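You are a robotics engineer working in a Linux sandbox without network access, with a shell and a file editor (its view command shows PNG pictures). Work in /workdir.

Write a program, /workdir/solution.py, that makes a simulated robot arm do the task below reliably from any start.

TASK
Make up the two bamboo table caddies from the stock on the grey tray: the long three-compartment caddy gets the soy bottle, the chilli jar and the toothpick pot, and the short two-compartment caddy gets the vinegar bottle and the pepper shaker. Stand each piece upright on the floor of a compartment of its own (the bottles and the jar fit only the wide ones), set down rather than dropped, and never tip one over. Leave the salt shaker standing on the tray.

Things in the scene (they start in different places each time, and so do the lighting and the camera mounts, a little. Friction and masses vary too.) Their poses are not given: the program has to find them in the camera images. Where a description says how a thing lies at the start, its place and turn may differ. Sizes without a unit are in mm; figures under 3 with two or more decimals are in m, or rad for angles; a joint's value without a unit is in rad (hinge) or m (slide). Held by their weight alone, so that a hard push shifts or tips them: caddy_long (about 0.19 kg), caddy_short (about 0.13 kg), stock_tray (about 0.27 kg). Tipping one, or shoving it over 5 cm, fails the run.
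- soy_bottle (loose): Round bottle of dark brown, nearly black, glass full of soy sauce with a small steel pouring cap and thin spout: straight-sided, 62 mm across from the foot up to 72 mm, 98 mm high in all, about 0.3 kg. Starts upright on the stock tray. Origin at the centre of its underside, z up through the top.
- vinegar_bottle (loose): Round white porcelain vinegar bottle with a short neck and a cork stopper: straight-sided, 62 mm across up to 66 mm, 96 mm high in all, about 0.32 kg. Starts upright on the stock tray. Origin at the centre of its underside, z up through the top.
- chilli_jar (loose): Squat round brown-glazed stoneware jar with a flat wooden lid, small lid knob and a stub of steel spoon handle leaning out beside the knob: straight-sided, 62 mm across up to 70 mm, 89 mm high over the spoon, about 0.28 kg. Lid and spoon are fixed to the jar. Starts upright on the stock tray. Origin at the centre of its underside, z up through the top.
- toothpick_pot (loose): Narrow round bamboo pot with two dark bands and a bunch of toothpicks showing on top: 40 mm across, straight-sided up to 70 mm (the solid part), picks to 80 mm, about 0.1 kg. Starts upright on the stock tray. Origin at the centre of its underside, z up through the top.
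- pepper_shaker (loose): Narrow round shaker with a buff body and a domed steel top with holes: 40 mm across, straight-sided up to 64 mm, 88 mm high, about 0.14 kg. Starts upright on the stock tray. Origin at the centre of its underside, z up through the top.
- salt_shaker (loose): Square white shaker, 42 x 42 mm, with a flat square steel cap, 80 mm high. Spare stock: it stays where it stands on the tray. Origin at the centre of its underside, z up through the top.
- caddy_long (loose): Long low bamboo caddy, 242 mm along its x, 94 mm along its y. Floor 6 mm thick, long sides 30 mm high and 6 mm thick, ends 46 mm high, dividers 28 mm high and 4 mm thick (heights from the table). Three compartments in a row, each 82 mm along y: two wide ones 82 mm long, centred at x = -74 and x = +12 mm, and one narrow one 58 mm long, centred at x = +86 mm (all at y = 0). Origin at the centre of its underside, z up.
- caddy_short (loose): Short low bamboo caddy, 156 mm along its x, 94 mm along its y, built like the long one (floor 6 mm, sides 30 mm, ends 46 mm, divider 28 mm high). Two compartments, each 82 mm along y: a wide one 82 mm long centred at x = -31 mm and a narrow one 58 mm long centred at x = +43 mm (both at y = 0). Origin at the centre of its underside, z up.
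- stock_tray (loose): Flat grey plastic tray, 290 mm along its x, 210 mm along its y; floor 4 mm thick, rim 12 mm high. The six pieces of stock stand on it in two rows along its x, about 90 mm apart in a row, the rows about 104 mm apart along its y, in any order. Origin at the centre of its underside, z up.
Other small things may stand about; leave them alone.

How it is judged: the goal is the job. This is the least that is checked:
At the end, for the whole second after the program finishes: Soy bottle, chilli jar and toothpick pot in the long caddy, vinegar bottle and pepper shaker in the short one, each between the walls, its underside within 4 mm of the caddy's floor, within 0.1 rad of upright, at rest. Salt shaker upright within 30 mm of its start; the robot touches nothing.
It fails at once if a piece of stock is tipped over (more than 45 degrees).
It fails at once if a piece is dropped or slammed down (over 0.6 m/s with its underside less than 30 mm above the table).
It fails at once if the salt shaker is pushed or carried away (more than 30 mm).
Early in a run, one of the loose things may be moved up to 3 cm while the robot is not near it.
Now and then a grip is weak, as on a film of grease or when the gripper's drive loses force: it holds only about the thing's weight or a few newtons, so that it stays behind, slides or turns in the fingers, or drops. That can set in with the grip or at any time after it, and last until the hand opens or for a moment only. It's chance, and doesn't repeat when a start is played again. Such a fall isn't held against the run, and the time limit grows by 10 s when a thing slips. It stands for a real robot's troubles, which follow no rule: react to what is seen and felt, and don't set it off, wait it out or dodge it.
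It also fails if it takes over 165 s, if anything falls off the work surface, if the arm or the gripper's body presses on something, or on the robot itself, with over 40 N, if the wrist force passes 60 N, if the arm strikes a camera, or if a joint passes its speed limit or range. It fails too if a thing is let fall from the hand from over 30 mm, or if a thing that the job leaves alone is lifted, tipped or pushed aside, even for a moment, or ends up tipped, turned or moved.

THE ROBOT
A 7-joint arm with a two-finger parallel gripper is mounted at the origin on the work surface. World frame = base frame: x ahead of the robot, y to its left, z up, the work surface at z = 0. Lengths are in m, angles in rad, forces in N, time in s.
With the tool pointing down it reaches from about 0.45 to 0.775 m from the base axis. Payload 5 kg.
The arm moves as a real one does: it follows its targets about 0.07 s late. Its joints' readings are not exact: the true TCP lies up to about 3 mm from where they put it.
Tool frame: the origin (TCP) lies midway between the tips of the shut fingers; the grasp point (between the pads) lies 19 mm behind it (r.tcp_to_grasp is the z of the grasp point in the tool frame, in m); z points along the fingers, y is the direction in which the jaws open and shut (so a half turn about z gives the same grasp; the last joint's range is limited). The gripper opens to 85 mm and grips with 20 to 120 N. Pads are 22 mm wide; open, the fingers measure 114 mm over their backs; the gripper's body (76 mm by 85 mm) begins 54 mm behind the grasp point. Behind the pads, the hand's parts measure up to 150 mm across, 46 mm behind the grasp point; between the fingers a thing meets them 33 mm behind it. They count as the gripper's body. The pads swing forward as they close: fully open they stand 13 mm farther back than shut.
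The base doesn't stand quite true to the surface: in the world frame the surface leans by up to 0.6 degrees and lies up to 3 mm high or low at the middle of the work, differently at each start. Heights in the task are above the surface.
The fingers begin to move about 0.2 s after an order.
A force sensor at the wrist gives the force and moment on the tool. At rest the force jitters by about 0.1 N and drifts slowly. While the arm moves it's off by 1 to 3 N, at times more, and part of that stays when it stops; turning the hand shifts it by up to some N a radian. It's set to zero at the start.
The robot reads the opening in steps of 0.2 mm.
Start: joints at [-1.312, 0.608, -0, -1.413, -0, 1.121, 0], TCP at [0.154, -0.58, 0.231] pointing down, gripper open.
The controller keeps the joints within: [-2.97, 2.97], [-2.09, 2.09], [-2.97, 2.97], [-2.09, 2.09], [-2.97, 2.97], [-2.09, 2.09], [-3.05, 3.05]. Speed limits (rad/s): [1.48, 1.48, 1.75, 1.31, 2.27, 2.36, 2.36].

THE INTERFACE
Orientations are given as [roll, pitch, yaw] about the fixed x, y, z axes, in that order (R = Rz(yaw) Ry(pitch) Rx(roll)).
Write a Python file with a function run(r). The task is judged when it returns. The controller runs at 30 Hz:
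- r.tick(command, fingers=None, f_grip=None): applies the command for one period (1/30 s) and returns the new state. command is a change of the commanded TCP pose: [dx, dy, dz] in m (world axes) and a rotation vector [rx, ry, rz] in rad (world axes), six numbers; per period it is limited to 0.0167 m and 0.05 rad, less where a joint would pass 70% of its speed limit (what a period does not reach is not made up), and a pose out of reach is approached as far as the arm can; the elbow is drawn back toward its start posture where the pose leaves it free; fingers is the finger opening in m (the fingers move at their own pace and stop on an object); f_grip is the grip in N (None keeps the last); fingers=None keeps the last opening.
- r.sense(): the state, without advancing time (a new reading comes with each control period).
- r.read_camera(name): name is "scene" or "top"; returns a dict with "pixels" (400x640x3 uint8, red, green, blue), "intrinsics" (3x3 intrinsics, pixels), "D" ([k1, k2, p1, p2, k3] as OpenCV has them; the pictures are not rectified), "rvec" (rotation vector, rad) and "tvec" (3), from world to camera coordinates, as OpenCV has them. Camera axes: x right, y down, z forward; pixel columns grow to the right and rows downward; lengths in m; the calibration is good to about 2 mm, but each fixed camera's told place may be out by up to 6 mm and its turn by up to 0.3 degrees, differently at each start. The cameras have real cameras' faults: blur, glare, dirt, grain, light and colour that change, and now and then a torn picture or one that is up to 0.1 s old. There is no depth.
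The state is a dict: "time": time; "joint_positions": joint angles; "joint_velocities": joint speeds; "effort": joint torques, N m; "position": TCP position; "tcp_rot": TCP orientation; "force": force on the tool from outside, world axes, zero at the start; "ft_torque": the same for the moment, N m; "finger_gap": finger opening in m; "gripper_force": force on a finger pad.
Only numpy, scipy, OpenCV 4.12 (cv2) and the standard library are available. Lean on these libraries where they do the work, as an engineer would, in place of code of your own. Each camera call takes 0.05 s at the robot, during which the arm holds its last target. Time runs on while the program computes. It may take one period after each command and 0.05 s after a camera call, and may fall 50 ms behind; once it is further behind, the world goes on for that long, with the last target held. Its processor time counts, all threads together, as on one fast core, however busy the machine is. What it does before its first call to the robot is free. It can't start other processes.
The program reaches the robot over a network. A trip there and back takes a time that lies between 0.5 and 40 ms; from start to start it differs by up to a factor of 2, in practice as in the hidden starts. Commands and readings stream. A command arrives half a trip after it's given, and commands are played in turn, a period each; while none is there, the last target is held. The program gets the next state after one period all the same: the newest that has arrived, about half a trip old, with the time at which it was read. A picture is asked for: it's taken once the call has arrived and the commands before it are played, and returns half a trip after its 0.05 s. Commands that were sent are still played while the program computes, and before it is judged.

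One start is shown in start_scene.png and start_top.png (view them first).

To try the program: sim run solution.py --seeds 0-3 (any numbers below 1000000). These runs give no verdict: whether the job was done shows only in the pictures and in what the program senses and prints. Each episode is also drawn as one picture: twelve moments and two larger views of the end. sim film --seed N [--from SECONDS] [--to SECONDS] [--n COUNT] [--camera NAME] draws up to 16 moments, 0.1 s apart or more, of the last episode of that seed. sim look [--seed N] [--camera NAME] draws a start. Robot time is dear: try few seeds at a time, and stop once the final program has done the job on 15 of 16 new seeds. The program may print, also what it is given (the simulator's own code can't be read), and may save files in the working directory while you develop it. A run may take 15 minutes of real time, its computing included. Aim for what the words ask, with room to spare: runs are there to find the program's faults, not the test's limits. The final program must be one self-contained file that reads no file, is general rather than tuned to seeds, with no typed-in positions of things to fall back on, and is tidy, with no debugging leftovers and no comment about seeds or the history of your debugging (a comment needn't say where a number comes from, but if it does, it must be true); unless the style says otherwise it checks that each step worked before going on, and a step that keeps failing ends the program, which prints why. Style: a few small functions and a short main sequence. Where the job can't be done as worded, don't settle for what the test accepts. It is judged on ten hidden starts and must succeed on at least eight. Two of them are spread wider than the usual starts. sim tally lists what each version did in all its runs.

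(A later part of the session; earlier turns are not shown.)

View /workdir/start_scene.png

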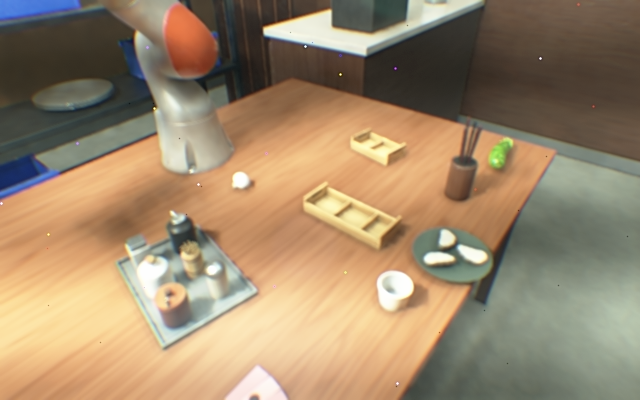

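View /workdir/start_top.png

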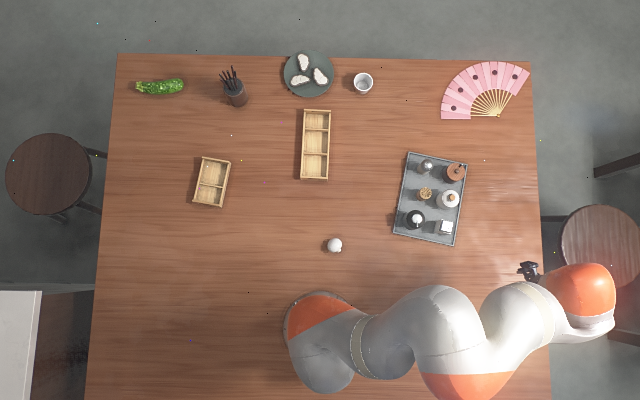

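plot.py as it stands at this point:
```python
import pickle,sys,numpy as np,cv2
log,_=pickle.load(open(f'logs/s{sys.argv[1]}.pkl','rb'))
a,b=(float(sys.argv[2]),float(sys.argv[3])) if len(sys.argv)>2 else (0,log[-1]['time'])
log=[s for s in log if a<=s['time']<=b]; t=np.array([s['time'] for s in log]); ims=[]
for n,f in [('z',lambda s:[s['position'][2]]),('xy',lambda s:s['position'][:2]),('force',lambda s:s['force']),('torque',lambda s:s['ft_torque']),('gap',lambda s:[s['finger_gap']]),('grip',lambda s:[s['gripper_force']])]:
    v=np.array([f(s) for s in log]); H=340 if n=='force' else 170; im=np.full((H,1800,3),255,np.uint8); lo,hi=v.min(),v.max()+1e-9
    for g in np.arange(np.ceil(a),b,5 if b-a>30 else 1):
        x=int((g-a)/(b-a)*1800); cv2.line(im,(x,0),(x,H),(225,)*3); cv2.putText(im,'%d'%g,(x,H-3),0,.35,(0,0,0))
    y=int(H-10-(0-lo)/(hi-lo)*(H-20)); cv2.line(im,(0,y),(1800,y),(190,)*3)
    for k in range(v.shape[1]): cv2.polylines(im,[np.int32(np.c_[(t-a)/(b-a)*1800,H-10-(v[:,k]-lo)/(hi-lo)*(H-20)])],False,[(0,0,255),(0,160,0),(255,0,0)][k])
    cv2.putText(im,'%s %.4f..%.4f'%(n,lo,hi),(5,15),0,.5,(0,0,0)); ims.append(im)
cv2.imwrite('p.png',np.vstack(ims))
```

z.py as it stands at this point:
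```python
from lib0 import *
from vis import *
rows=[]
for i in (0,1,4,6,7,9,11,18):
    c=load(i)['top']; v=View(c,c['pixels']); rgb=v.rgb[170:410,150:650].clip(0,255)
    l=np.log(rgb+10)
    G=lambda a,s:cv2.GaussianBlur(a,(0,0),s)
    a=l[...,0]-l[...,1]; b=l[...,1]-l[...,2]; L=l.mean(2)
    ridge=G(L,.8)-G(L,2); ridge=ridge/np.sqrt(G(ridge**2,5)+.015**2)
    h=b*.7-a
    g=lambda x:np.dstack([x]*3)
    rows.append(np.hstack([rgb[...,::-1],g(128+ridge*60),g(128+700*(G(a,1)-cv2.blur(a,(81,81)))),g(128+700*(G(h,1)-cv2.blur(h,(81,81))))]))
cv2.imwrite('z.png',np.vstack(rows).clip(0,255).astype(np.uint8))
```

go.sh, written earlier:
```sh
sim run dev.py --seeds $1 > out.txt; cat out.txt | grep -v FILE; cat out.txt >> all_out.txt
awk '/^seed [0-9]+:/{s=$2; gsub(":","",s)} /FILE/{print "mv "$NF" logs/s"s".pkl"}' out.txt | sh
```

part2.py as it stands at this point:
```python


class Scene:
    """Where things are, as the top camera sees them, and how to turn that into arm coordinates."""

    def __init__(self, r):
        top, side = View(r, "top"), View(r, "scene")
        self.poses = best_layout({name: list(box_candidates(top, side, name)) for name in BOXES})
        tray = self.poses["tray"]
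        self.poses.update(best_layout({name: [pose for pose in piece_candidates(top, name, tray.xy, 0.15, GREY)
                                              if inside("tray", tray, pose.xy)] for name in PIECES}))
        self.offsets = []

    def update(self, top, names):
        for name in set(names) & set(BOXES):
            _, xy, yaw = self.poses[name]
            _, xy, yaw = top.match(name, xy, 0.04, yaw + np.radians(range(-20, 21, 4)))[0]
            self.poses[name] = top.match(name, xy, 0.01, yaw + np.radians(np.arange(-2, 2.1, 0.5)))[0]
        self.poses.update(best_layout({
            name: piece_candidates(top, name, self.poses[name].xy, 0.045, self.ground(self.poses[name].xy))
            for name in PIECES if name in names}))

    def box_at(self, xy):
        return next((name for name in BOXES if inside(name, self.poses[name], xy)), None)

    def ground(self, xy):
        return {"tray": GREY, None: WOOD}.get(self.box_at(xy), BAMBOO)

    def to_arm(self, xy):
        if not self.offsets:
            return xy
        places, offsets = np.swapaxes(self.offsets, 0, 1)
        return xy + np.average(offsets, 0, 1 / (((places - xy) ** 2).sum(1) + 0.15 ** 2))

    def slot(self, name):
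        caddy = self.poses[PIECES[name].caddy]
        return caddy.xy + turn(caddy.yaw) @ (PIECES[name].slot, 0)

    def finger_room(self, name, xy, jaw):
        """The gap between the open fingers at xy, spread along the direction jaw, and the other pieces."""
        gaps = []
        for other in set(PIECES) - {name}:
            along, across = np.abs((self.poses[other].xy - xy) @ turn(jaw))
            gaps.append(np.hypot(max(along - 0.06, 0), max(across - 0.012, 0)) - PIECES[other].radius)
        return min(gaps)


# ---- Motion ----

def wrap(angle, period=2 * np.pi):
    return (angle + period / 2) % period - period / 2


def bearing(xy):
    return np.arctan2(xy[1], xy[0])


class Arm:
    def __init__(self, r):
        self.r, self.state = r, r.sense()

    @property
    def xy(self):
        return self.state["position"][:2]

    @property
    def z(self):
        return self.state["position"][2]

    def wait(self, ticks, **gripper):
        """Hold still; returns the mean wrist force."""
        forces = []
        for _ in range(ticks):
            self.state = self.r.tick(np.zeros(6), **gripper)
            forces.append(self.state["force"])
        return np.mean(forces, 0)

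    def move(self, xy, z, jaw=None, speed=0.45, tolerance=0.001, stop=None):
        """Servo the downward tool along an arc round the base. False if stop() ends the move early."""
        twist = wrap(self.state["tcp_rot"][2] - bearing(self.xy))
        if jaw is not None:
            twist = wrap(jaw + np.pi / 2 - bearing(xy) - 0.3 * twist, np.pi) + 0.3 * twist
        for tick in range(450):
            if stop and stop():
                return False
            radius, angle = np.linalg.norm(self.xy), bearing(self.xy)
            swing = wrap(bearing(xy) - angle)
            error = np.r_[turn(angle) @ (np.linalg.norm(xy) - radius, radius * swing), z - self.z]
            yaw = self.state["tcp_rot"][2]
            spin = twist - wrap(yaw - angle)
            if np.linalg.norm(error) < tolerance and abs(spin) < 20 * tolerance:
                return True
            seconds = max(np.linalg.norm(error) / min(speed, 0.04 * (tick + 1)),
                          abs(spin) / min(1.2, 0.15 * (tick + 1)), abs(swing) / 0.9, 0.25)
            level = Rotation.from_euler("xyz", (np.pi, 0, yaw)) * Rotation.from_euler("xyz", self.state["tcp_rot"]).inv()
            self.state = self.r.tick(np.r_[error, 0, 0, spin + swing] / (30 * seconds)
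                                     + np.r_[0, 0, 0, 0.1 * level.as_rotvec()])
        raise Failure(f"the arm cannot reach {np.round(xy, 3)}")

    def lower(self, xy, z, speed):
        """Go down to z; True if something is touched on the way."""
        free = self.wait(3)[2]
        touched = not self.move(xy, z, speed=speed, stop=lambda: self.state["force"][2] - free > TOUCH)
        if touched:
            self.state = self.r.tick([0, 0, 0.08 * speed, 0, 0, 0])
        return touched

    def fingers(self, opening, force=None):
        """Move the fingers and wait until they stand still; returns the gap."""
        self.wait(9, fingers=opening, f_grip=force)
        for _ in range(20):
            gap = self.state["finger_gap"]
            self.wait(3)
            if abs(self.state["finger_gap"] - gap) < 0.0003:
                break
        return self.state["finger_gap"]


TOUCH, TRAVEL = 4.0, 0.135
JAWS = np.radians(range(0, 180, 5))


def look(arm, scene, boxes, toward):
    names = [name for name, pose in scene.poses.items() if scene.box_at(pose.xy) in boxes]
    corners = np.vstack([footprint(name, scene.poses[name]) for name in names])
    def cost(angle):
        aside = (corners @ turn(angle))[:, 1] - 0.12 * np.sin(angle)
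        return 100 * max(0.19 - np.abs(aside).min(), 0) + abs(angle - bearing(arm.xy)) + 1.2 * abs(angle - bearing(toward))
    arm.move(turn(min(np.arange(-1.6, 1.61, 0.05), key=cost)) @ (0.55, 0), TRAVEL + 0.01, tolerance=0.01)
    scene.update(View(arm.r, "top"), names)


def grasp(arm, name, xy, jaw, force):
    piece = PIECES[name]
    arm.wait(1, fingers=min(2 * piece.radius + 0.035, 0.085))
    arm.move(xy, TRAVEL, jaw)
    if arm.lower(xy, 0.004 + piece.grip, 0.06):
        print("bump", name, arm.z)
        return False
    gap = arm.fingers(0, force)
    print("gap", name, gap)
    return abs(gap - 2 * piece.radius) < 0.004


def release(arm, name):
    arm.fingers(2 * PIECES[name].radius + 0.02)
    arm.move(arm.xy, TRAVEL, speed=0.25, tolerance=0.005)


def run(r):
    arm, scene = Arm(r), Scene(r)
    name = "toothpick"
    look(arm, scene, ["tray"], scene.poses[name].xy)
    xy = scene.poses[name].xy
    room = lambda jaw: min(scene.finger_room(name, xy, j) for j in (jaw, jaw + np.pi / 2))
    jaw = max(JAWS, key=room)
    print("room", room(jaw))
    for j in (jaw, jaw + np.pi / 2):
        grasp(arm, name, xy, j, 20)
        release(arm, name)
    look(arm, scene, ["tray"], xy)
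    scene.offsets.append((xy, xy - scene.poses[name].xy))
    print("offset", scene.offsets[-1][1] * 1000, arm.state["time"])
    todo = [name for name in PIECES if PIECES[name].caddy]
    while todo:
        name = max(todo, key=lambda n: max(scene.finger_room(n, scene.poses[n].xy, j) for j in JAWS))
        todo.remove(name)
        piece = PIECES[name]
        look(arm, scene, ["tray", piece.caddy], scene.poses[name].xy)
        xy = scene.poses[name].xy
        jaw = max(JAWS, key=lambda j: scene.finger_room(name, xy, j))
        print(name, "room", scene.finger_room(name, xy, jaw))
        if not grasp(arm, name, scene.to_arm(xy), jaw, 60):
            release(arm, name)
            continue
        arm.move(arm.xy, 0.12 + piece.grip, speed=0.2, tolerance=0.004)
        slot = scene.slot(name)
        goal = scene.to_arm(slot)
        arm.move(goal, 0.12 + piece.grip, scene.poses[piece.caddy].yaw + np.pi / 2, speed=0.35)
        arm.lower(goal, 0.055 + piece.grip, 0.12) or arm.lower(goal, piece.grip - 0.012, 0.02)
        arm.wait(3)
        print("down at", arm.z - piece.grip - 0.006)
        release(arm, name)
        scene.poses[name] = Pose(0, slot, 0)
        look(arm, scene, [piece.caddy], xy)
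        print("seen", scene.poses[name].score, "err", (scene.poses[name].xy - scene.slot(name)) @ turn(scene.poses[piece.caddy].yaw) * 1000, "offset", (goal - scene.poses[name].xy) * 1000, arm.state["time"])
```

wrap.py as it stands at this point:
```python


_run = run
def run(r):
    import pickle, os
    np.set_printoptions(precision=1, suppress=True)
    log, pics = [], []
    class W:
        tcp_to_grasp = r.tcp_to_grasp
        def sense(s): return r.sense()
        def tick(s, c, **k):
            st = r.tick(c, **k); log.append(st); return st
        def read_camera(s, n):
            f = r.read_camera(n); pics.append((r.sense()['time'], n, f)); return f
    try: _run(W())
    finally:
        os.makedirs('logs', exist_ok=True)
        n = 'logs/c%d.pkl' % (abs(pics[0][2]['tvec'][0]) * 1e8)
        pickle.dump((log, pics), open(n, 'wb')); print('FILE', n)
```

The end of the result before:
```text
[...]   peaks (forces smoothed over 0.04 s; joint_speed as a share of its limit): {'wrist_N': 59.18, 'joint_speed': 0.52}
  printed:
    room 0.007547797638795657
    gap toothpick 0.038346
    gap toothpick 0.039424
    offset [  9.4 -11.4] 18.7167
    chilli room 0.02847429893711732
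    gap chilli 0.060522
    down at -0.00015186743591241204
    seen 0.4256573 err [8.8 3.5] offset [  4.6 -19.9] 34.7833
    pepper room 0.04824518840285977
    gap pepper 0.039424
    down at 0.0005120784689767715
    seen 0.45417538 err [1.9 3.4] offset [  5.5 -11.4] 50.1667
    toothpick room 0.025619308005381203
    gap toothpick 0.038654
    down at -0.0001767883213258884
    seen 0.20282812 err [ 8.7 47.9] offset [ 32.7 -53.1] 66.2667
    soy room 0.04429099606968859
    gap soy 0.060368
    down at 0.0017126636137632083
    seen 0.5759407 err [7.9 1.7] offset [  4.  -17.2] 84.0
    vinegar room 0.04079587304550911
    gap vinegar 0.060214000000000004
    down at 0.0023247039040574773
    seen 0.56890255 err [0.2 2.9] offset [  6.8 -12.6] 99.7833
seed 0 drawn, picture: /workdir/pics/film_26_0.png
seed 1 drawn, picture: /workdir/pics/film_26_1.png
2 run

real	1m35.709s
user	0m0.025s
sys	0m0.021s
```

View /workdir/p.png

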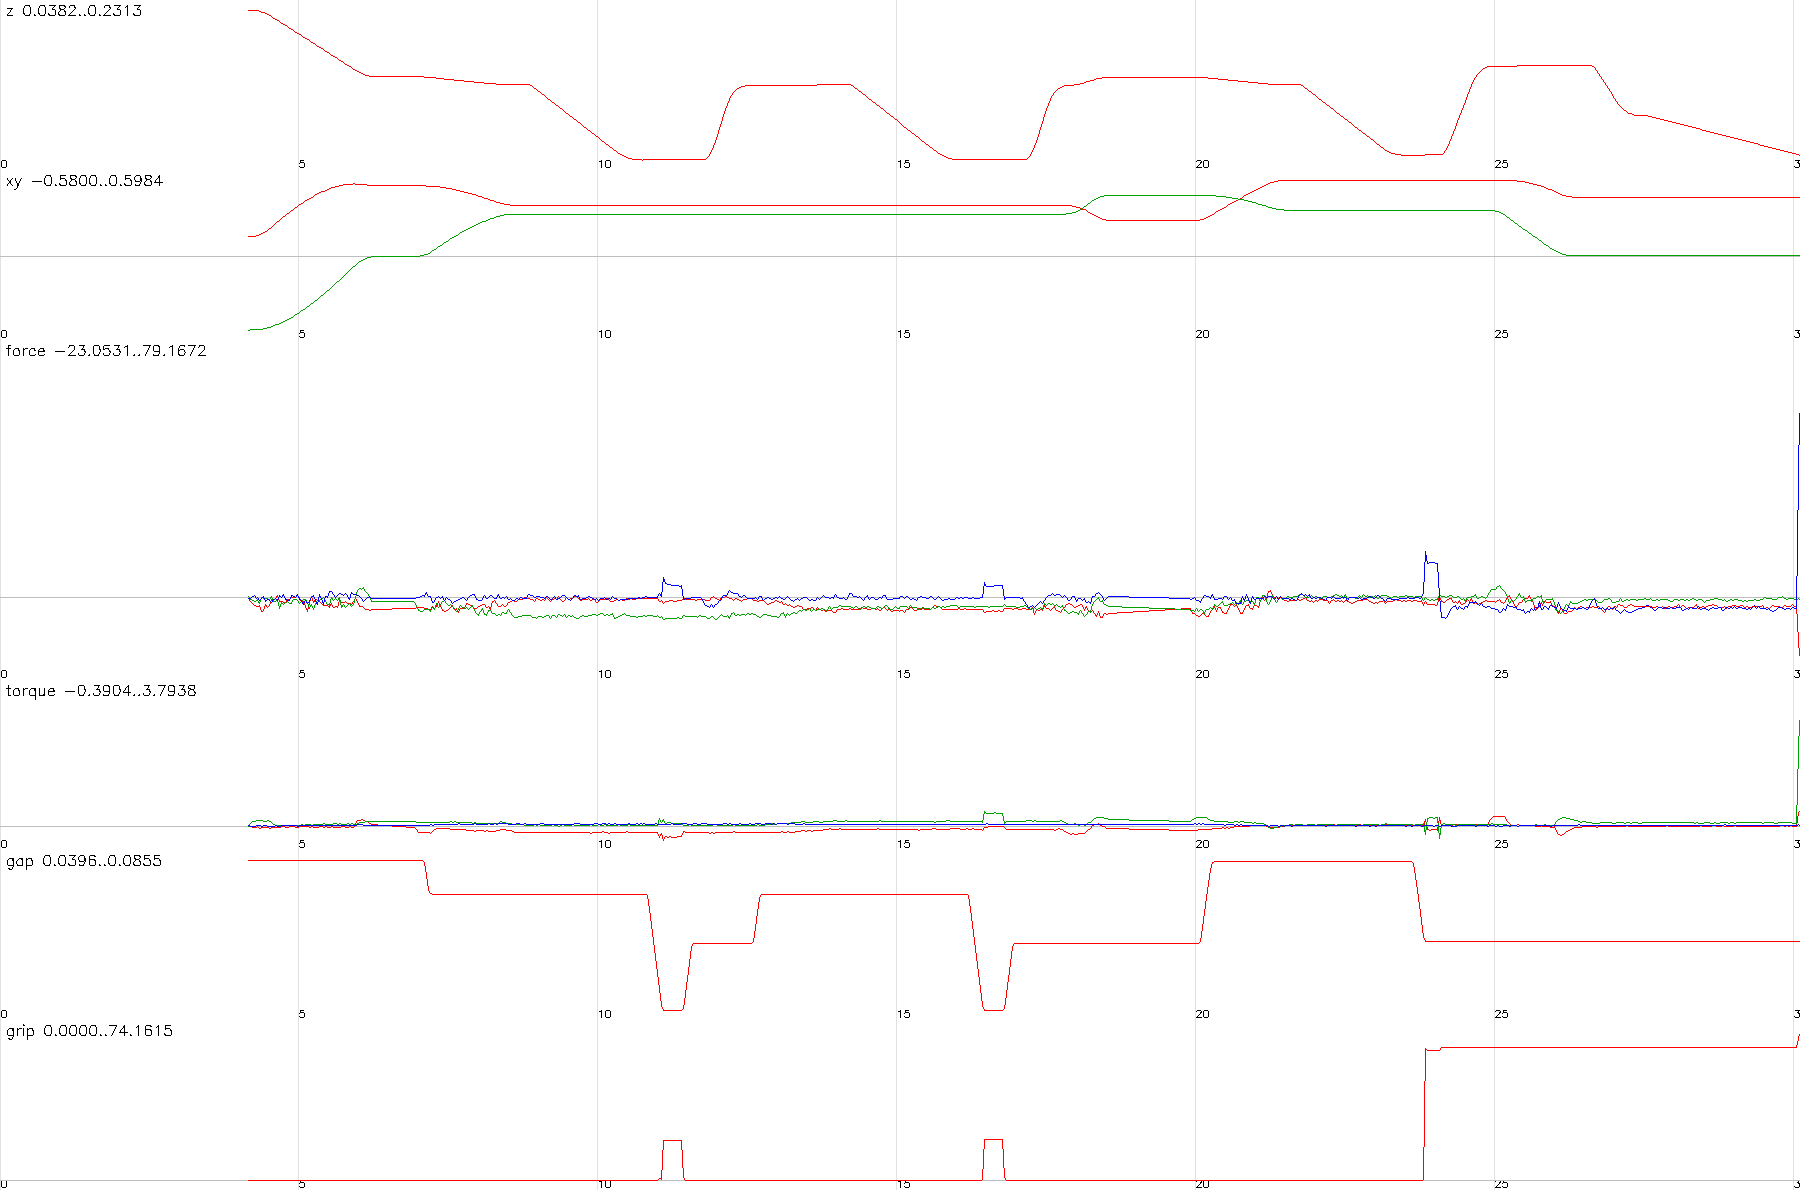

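```bash
cd /workdir; python3 plot.py 1; python3 - <<'E'
import pickle,numpy as np
np.set_printoptions(precision=2,suppress=True)
log,_=pickle.load(open('logs/s1.pkl','rb'))
f=np.array([s['force'][2] for s in log])
for i in np.nonzero((f[1:]>25)&(f[:-1]<=25))[0][:4]:
    for s in log[i-4:i+9]: print(s['time'],s['position']*1000,s['force'],s['gripper_force'],s['finger_gap'])
    print()
E
```

View /workdir/pics/film_26_1.png

View /workdir/p.png

```text
31.15 [ 615.43 -380.81   48.23] [-0.42  3.89 -2.9 ] 65.22152423858643 0.060368
31.1833 [ 615.44 -380.84   47.6 ] [-0.12  3.83 -2.62] 65.22258639335632 0.060368
31.2167 [ 615.4  -380.84   46.91] [-0.29  3.64 -2.38] 65.22290468215942 0.060368
31.25 [ 615.41 -380.85   46.25] [ 0.01  3.69 -2.46] 65.22227883338928 0.060368
31.2833 [ 615.56 -380.78   45.72] [ 0.36  7.68 14.74] 66.78813815116882 0.060368
31.3167 [ 615.73 -380.7    45.54] [-7.98 10.54 32.02] 68.9228868484497 0.060368
31.35 [ 615.75 -380.72   45.59] [-4.53  8.06 25.04] 68.46381425857544 0.060368
31.3833 [ 615.78 -380.8    45.83] [-1.23  4.22  4.47] 66.07766032218933 0.060368
31.4167 [ 615.68 -380.84   45.85] [-0.31  4.02  3.58] 65.96572995185852 0.060368
31.45 [ 615.66 -380.88   45.87] [-0.39  3.96  3.69] 65.9639310836792 0.060368
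31.4833 [ 615.64 -380.81   45.83] [-0.11  4.29  4.07] 65.96154570579529 0.060368
31.5167 [ 615.67 -380.84   45.86] [0.07 4.01 4.47] 65.95911026000977 0.060368
31.55 [ 615.69 -380.84   45.88] [0.03 3.99 4.31] 65.95888137817383 0.060368

47.4333 [502.87 -22.12  46.51] [ 0.51 -0.02 -0.78] 60.461084470152855 0.039424
47.4667 [502.84 -22.14  45.85] [ 0.34  0.47 -0.95] 60.46088227070868 0.039424
47.5 [502.84 -22.17  45.18] [ 0.97  0.4  -0.91] 60.46087285503745 0.039424
47.5333 [502.87 -22.15  44.52] [ 0.74  0.47 -0.86] 60.46060471795499 0.039424
47.5667 [502.82 -22.15  43.84] [ 0.84  0.25 -1.24] 60.46089428476989 0.039424
47.6 [502.99 -22.13  43.33] [-3.43  3.97 38.84] 63.487227922305465 0.039424
47.6333 [503.16 -22.05  43.12] [-10.52   3.99  66.5 ] 65.90190508402884 0.039424
47.6667 [503.21 -22.06  43.12] [-11.33   3.35  64.36] 65.72556800208986 0.039424
47.7 [503.23 -22.04  43.45] [-2.82  1.2  19.66] 61.53119131922722 0.039424
47.7333 [503.17 -22.12  43.51] [-1.26  1.57 14.  ] 61.17352673783898 0.039424
47.7667 [503.15 -22.14  43.51] [-0.71  1.91 14.66] 61.23538663610816 0.039424
47.8 [503.13 -22.15  43.48] [-0.65  1.78 15.61] 61.25800014473498 0.039424
47.8333 [503.11 -22.12  43.47] [-0.78  2.   16.21] 61.29321103915572 0.039424

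62.8667 [ 672.38 -333.03   42.25] [ 0.02  3.61 -1.47] 60.257896184921265 0.038654
62.9 [ 672.36 -333.07   41.57] [ 0.19  3.64 -1.09] 60.25821805000305 0.038654
62.9333 [ 672.36 -333.05   40.9 ] [-0.28  3.74 -1.12] 60.258071422576904 0.038654
62.9667 [ 672.37 -333.     40.22] [ 0.25  3.42 -0.83] 60.25792479515076 0.038654
63.0 [ 672.4  -333.02   39.67] [-5.42  6.59 18.32] 62.3801189661026 0.038654
63.0333 [ 672.5  -333.07   39.54] [-6.93  6.56 29.69] 62.98765182495117 0.038654
63.0667 [ 672.63 -333.15   39.62] [-5.99  6.04 25.18] 63.262367248535156 0.038654
63.1 [ 672.63 -333.17   39.85] [-1.42  3.67  4.41] 61.083290576934814 0.038654
63.1333 [ 672.57 -333.1    39.82] [-0.2   3.25  2.79] 60.80813527107239 0.038654
63.1667 [ 672.56 -333.11   39.82] [-0.13  3.06  3.35] 60.78178524971008 0.038654
63.2 [ 672.54 -333.15   39.83] [0.01 3.15 4.02] 60.77503681182861 0.038654
63.2333 [ 672.58 -333.12   39.84] [0.05 3.29 4.13] 60.77226519584656 0.038654
63.2667 [ 672.53 -333.15   39.8 ] [-0.14  3.16  4.14] 60.77159285545349 0.038654

97.3833 [467.01  42.54  48.82] [ 0.5   0.9  -2.41] 65.19474864006042 0.060214000000000004
97.4167 [467.01  42.54  48.17] [ 0.85  0.82 -2.21] 65.19437670707703 0.060214000000000004
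97.45 [467.02  42.55  47.49] [ 0.59  0.69 -2.79] 65.19464492797852 0.060214000000000004
97.4833 [467.05  42.55  46.84] [ 0.92  0.36 -2.37] 65.19449830055237 0.060214000000000004
97.5167 [467.05  42.55  46.18] [ 1.23 -3.51 20.92] 67.61574268341064 0.060214000000000004
97.55 [467.33  42.35  45.85] [-3.52 -4.19 53.73] 70.9857988357544 0.060214000000000004
97.5833 [467.43  42.33  45.81] [-5.64 -3.28 56.03] 71.3194727897644 0.060214000000000004
97.6167 [467.28  42.32  46.17] [-3.33 -1.81 17.03] 67.08140015602112 0.060214000000000004
97.65 [467.18  42.36  46.32] [-1.3  -0.92  8.22] 66.26998901367188 0.060214000000000004
97.6833 [467.11  42.45  46.33] [-0.88 -1.48  8.53] 66.27360105514526 0.060214000000000004
97.7167 [467.11  42.43  46.31] [-0.66 -1.59  8.9 ] 66.28682971000671 0.060214000000000004
97.75 [467.1   42.46  46.31] [-0.54 -1.52  9.4 ] 66.29549860954285 0.060214000000000004
97.7833 [467.12  42.41  46.31] [-0.35 -1.35  9.25] 66.30516171455383 0.060214000000000004
```

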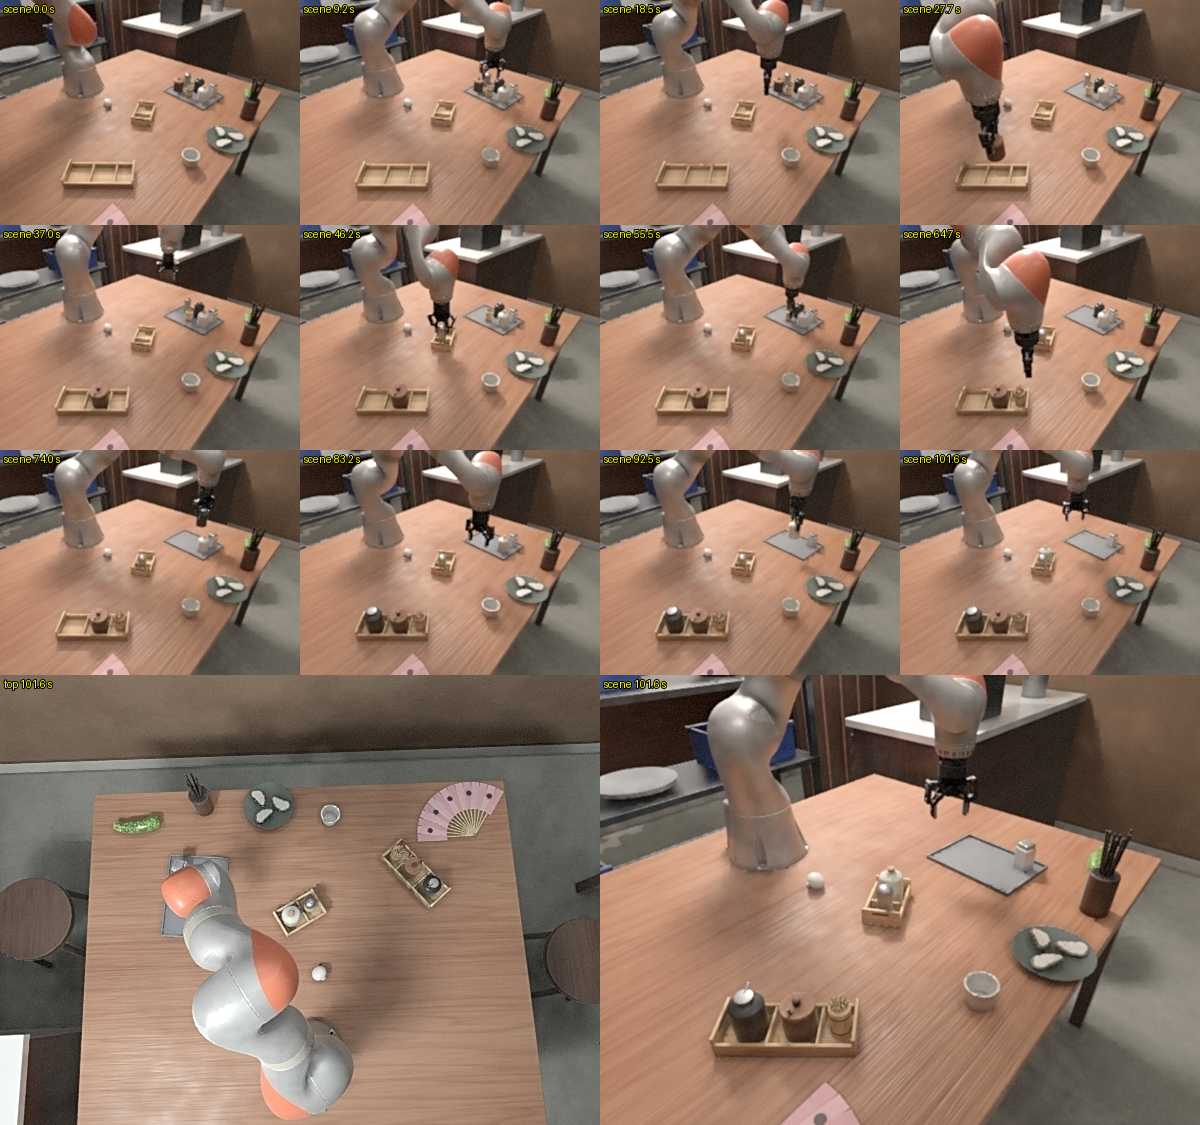

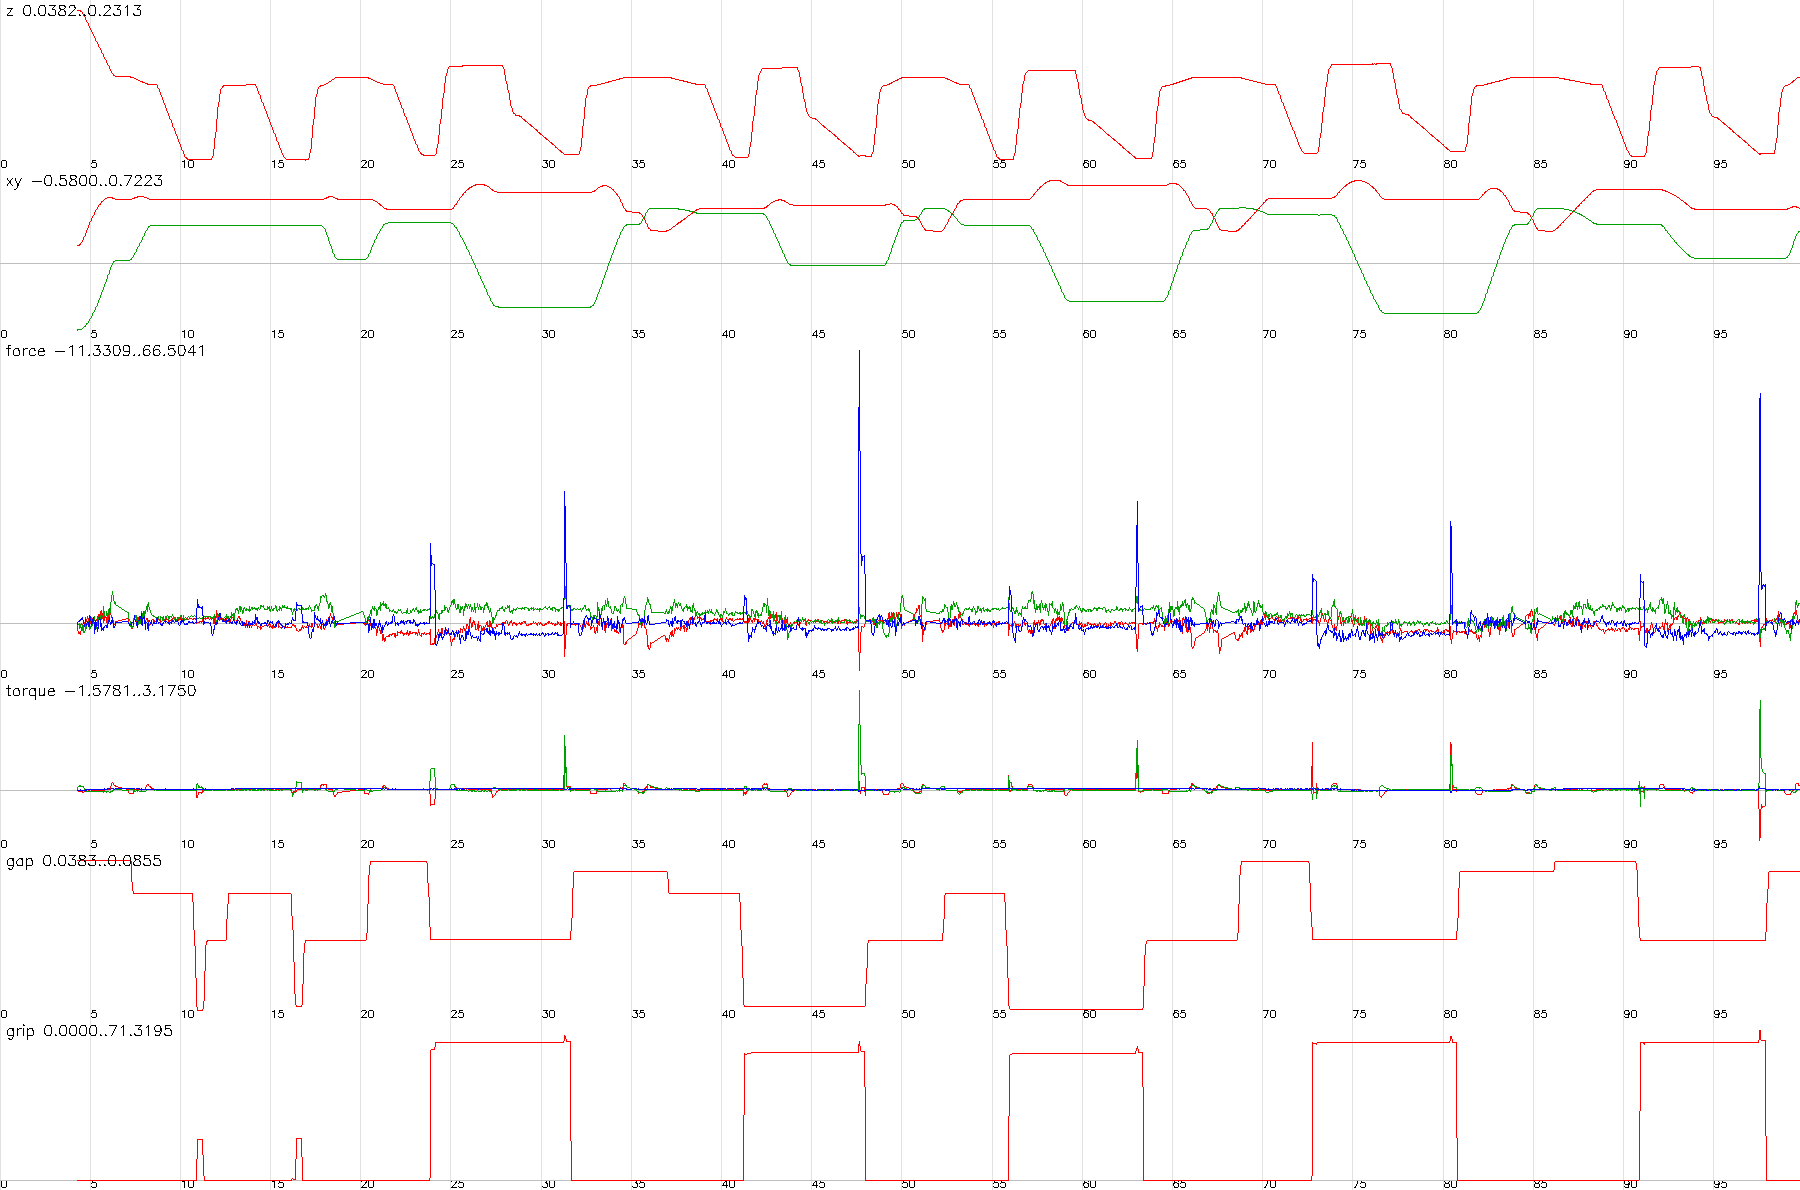

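```bash
cd /workdir; python3 - <<'E'
s=open('part2.py').read()
a=s.index("    def move(");b=s.index("    def lower(")
s=s[:a]+'''    def move(self, xy, z, jaw=None, lean=0.0, speed=0.5, tolerance=0.001, stop=None):
        """Servo the TCP along an arc round the base. False if stop() ends the move early.

        jaw is the direction in which the fingers spread; lean tips the hand outward from straight down.
        """
        twist = self.attitude()[0]
        if jaw is not None:
            twist = wrap(jaw + np.pi / 2 - bearing(xy) - 0.3 * twist, np.pi) + 0.3 * twist
        for tick in range(1, 450):
            if stop and stop():
                return False
            radius, angle, attitude = np.linalg.norm(self.xy), bearing(self.xy), self.attitude()
            swing = wrap(bearing(xy) - angle)
            shift = np.r_[turn(angle) @ (np.linalg.norm(xy) - radius, radius * swing), z - self.z]
            spin = np.subtract((twist, -lean, 0), attitude)
            if np.linalg.norm(shift) < tolerance and np.linalg.norm(spin) < 10 * tolerance:
                return True
            share = 1 / 30 / max(np.linalg.norm(shift) / min(speed, 0.04 * tick),
                                 np.linalg.norm(spin) / min(1.2, 0.15 * tick), abs(swing) / 0.9, 0.22)
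            rotation = hand(angle + share * swing, attitude + share * spin) * hand(angle, attitude).inv()
            self.state = self.r.tick(np.r_[share * shift, rotation.as_rotvec()])
        raise Failure(f"the arm cannot reach {np.round(xy, 3)}")

    def attitude(self):
        tool = Rotation.from_euler("xyz", self.state["tcp_rot"] - (0, 0, bearing(self.xy)))
        return (tool * DOWN.inv()).as_euler("zyx")

'''+s[b:]
s=s.replace("class Arm:",'''DOWN = Rotation.from_euler("x", np.pi)
def hand(angle, attitude):
    return Rotation.from_euler("z", angle) * Rotation.from_euler("zyx", attitude) * DOWN


class Arm:''')
s=s[:s.index("def run(r)")]
open('part2.py','w').write(s)
open('part3.py','w').write('''
def run(r):
    arm=Arm(r)
    for a in (-1.0,-0.5,0,0.5,1.0):
        arm.move(turn(a)@(0.68,0),0.135,a+np.pi/2,lean=0.9); arm.wait(3)
        View(r,'top'); print(arm.state['time'],arm.state['joint_positions'].round(2).tolist())
''')
E
cp logs/s1.pkl logs/first1.pkl; cat part1.py part2.py part3.py wrap.py > dev.py; sh go.sh 0-1; sh go.sh 8-9 | grep seed; cat > z.py <<'E'
exec(open('part1.py').read()+open('part2.py').read())
import pickle
class R:
    def __init__(s,f): s.f=list(f)
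    def read_camera(s,c): return s.f.pop(0)[2]
def views(n):
    log,pics=pickle.load(open(f'logs/{n}.pkl','rb'))
    for k in range(0,len(pics),5):
        st=([log[0]]+[s for s in log if s['time']<=pics[k][0]])[-1]
        yield View(R(pics[k:k+5]),pics[k][1]),st
if __name__=='__main__':
  rows=[]
  for i in (0,1,8,9):
    row=[]
    for v,st in views(f's{i}'):
        Y,Z=np.meshgrid(np.arange(-.09,.09,.0005),np.arange(.04,-.14,-.0005))
        P=Rotation.from_euler('xyz',st['tcp_rot']).apply(np.c_[0*Y.ravel(),Y.ravel(),Z.ravel()])+st['position']
        q=v.eye[:2]+(P[:,:2]-v.eye[:2])*v.eye[2]/(v.eye[2]-P[:,2:])
        im=cv2.remap(v.rgb,np.float32(((q-MAP_CORNER)/PIXEL)[:,::-1].reshape(*Y.shape,2)),None,cv2.INTER_CUBIC)
        im[::40,::4]=255; im[::4,20::40]=255
        row.append(im[...,::-1].clip(0,255).astype(np.uint8))
    rows.append(np.hstack(row))
  cv2.imwrite('z.png',np.vstack(rows))
E
python3 z.py
```

View /workdir/z.png

```text
seed 0: ran (10.22 s)
  peaks (forces smoothed over 0.04 s; joint_speed as a share of its limit): {'wrist_N': 3.66, 'joint_speed': 0.7}
  printed:
    1.3583 [-0.95, 0.7, -0.05, -1.99, -0.04, -0.46, 0.07]
    3.1583 [-0.53, 0.7, 0.04, -1.99, 0.03, -0.45, -0.05]
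    4.9583 [-0.07, 0.7, 0.09, -1.99, 0.07, -0.45, -0.12]
    6.7583 [0.4, 0.7, 0.12, -1.99, 0.1, -0.45, -0.15]
    8.55 [0.89, 0.71, 0.14, -1.99, 0.11, -0.45, -0.17]
seed 1: ran (10.32 s)
  peaks (forces smoothed over 0.04 s; joint_speed as a share of its limit): {'wrist_N': 3.68, 'joint_speed': 0.7}
  printed:
    1.3583 [-0.95, 0.7, -0.06, -1.99, -0.04, -0.46, 0.07]
    3.175 [-0.53, 0.7, 0.03, -1.99, 0.03, -0.45, -0.04]
    4.9917 [-0.07, 0.7, 0.09, -1.99, 0.07, -0.45, -0.11]
    6.8083 [0.41, 0.7, 0.12, -1.99, 0.1, -0.45, -0.15]
    8.625 [0.89, 0.71, 0.13, -1.99, 0.11, -0.45, -0.17]
seed 0 drawn, picture: /workdir/pics/film_28_0.png
seed 1 drawn, picture: /workdir/pics/film_28_1.png
2 run
seed 8: ran (10.76 s)
seed 9: ran (10.8 s)
seed 8 drawn, picture: /workdir/pics/film_30_8.png
seed 9 drawn, picture: /workdir/pics/film_30_9.png
```

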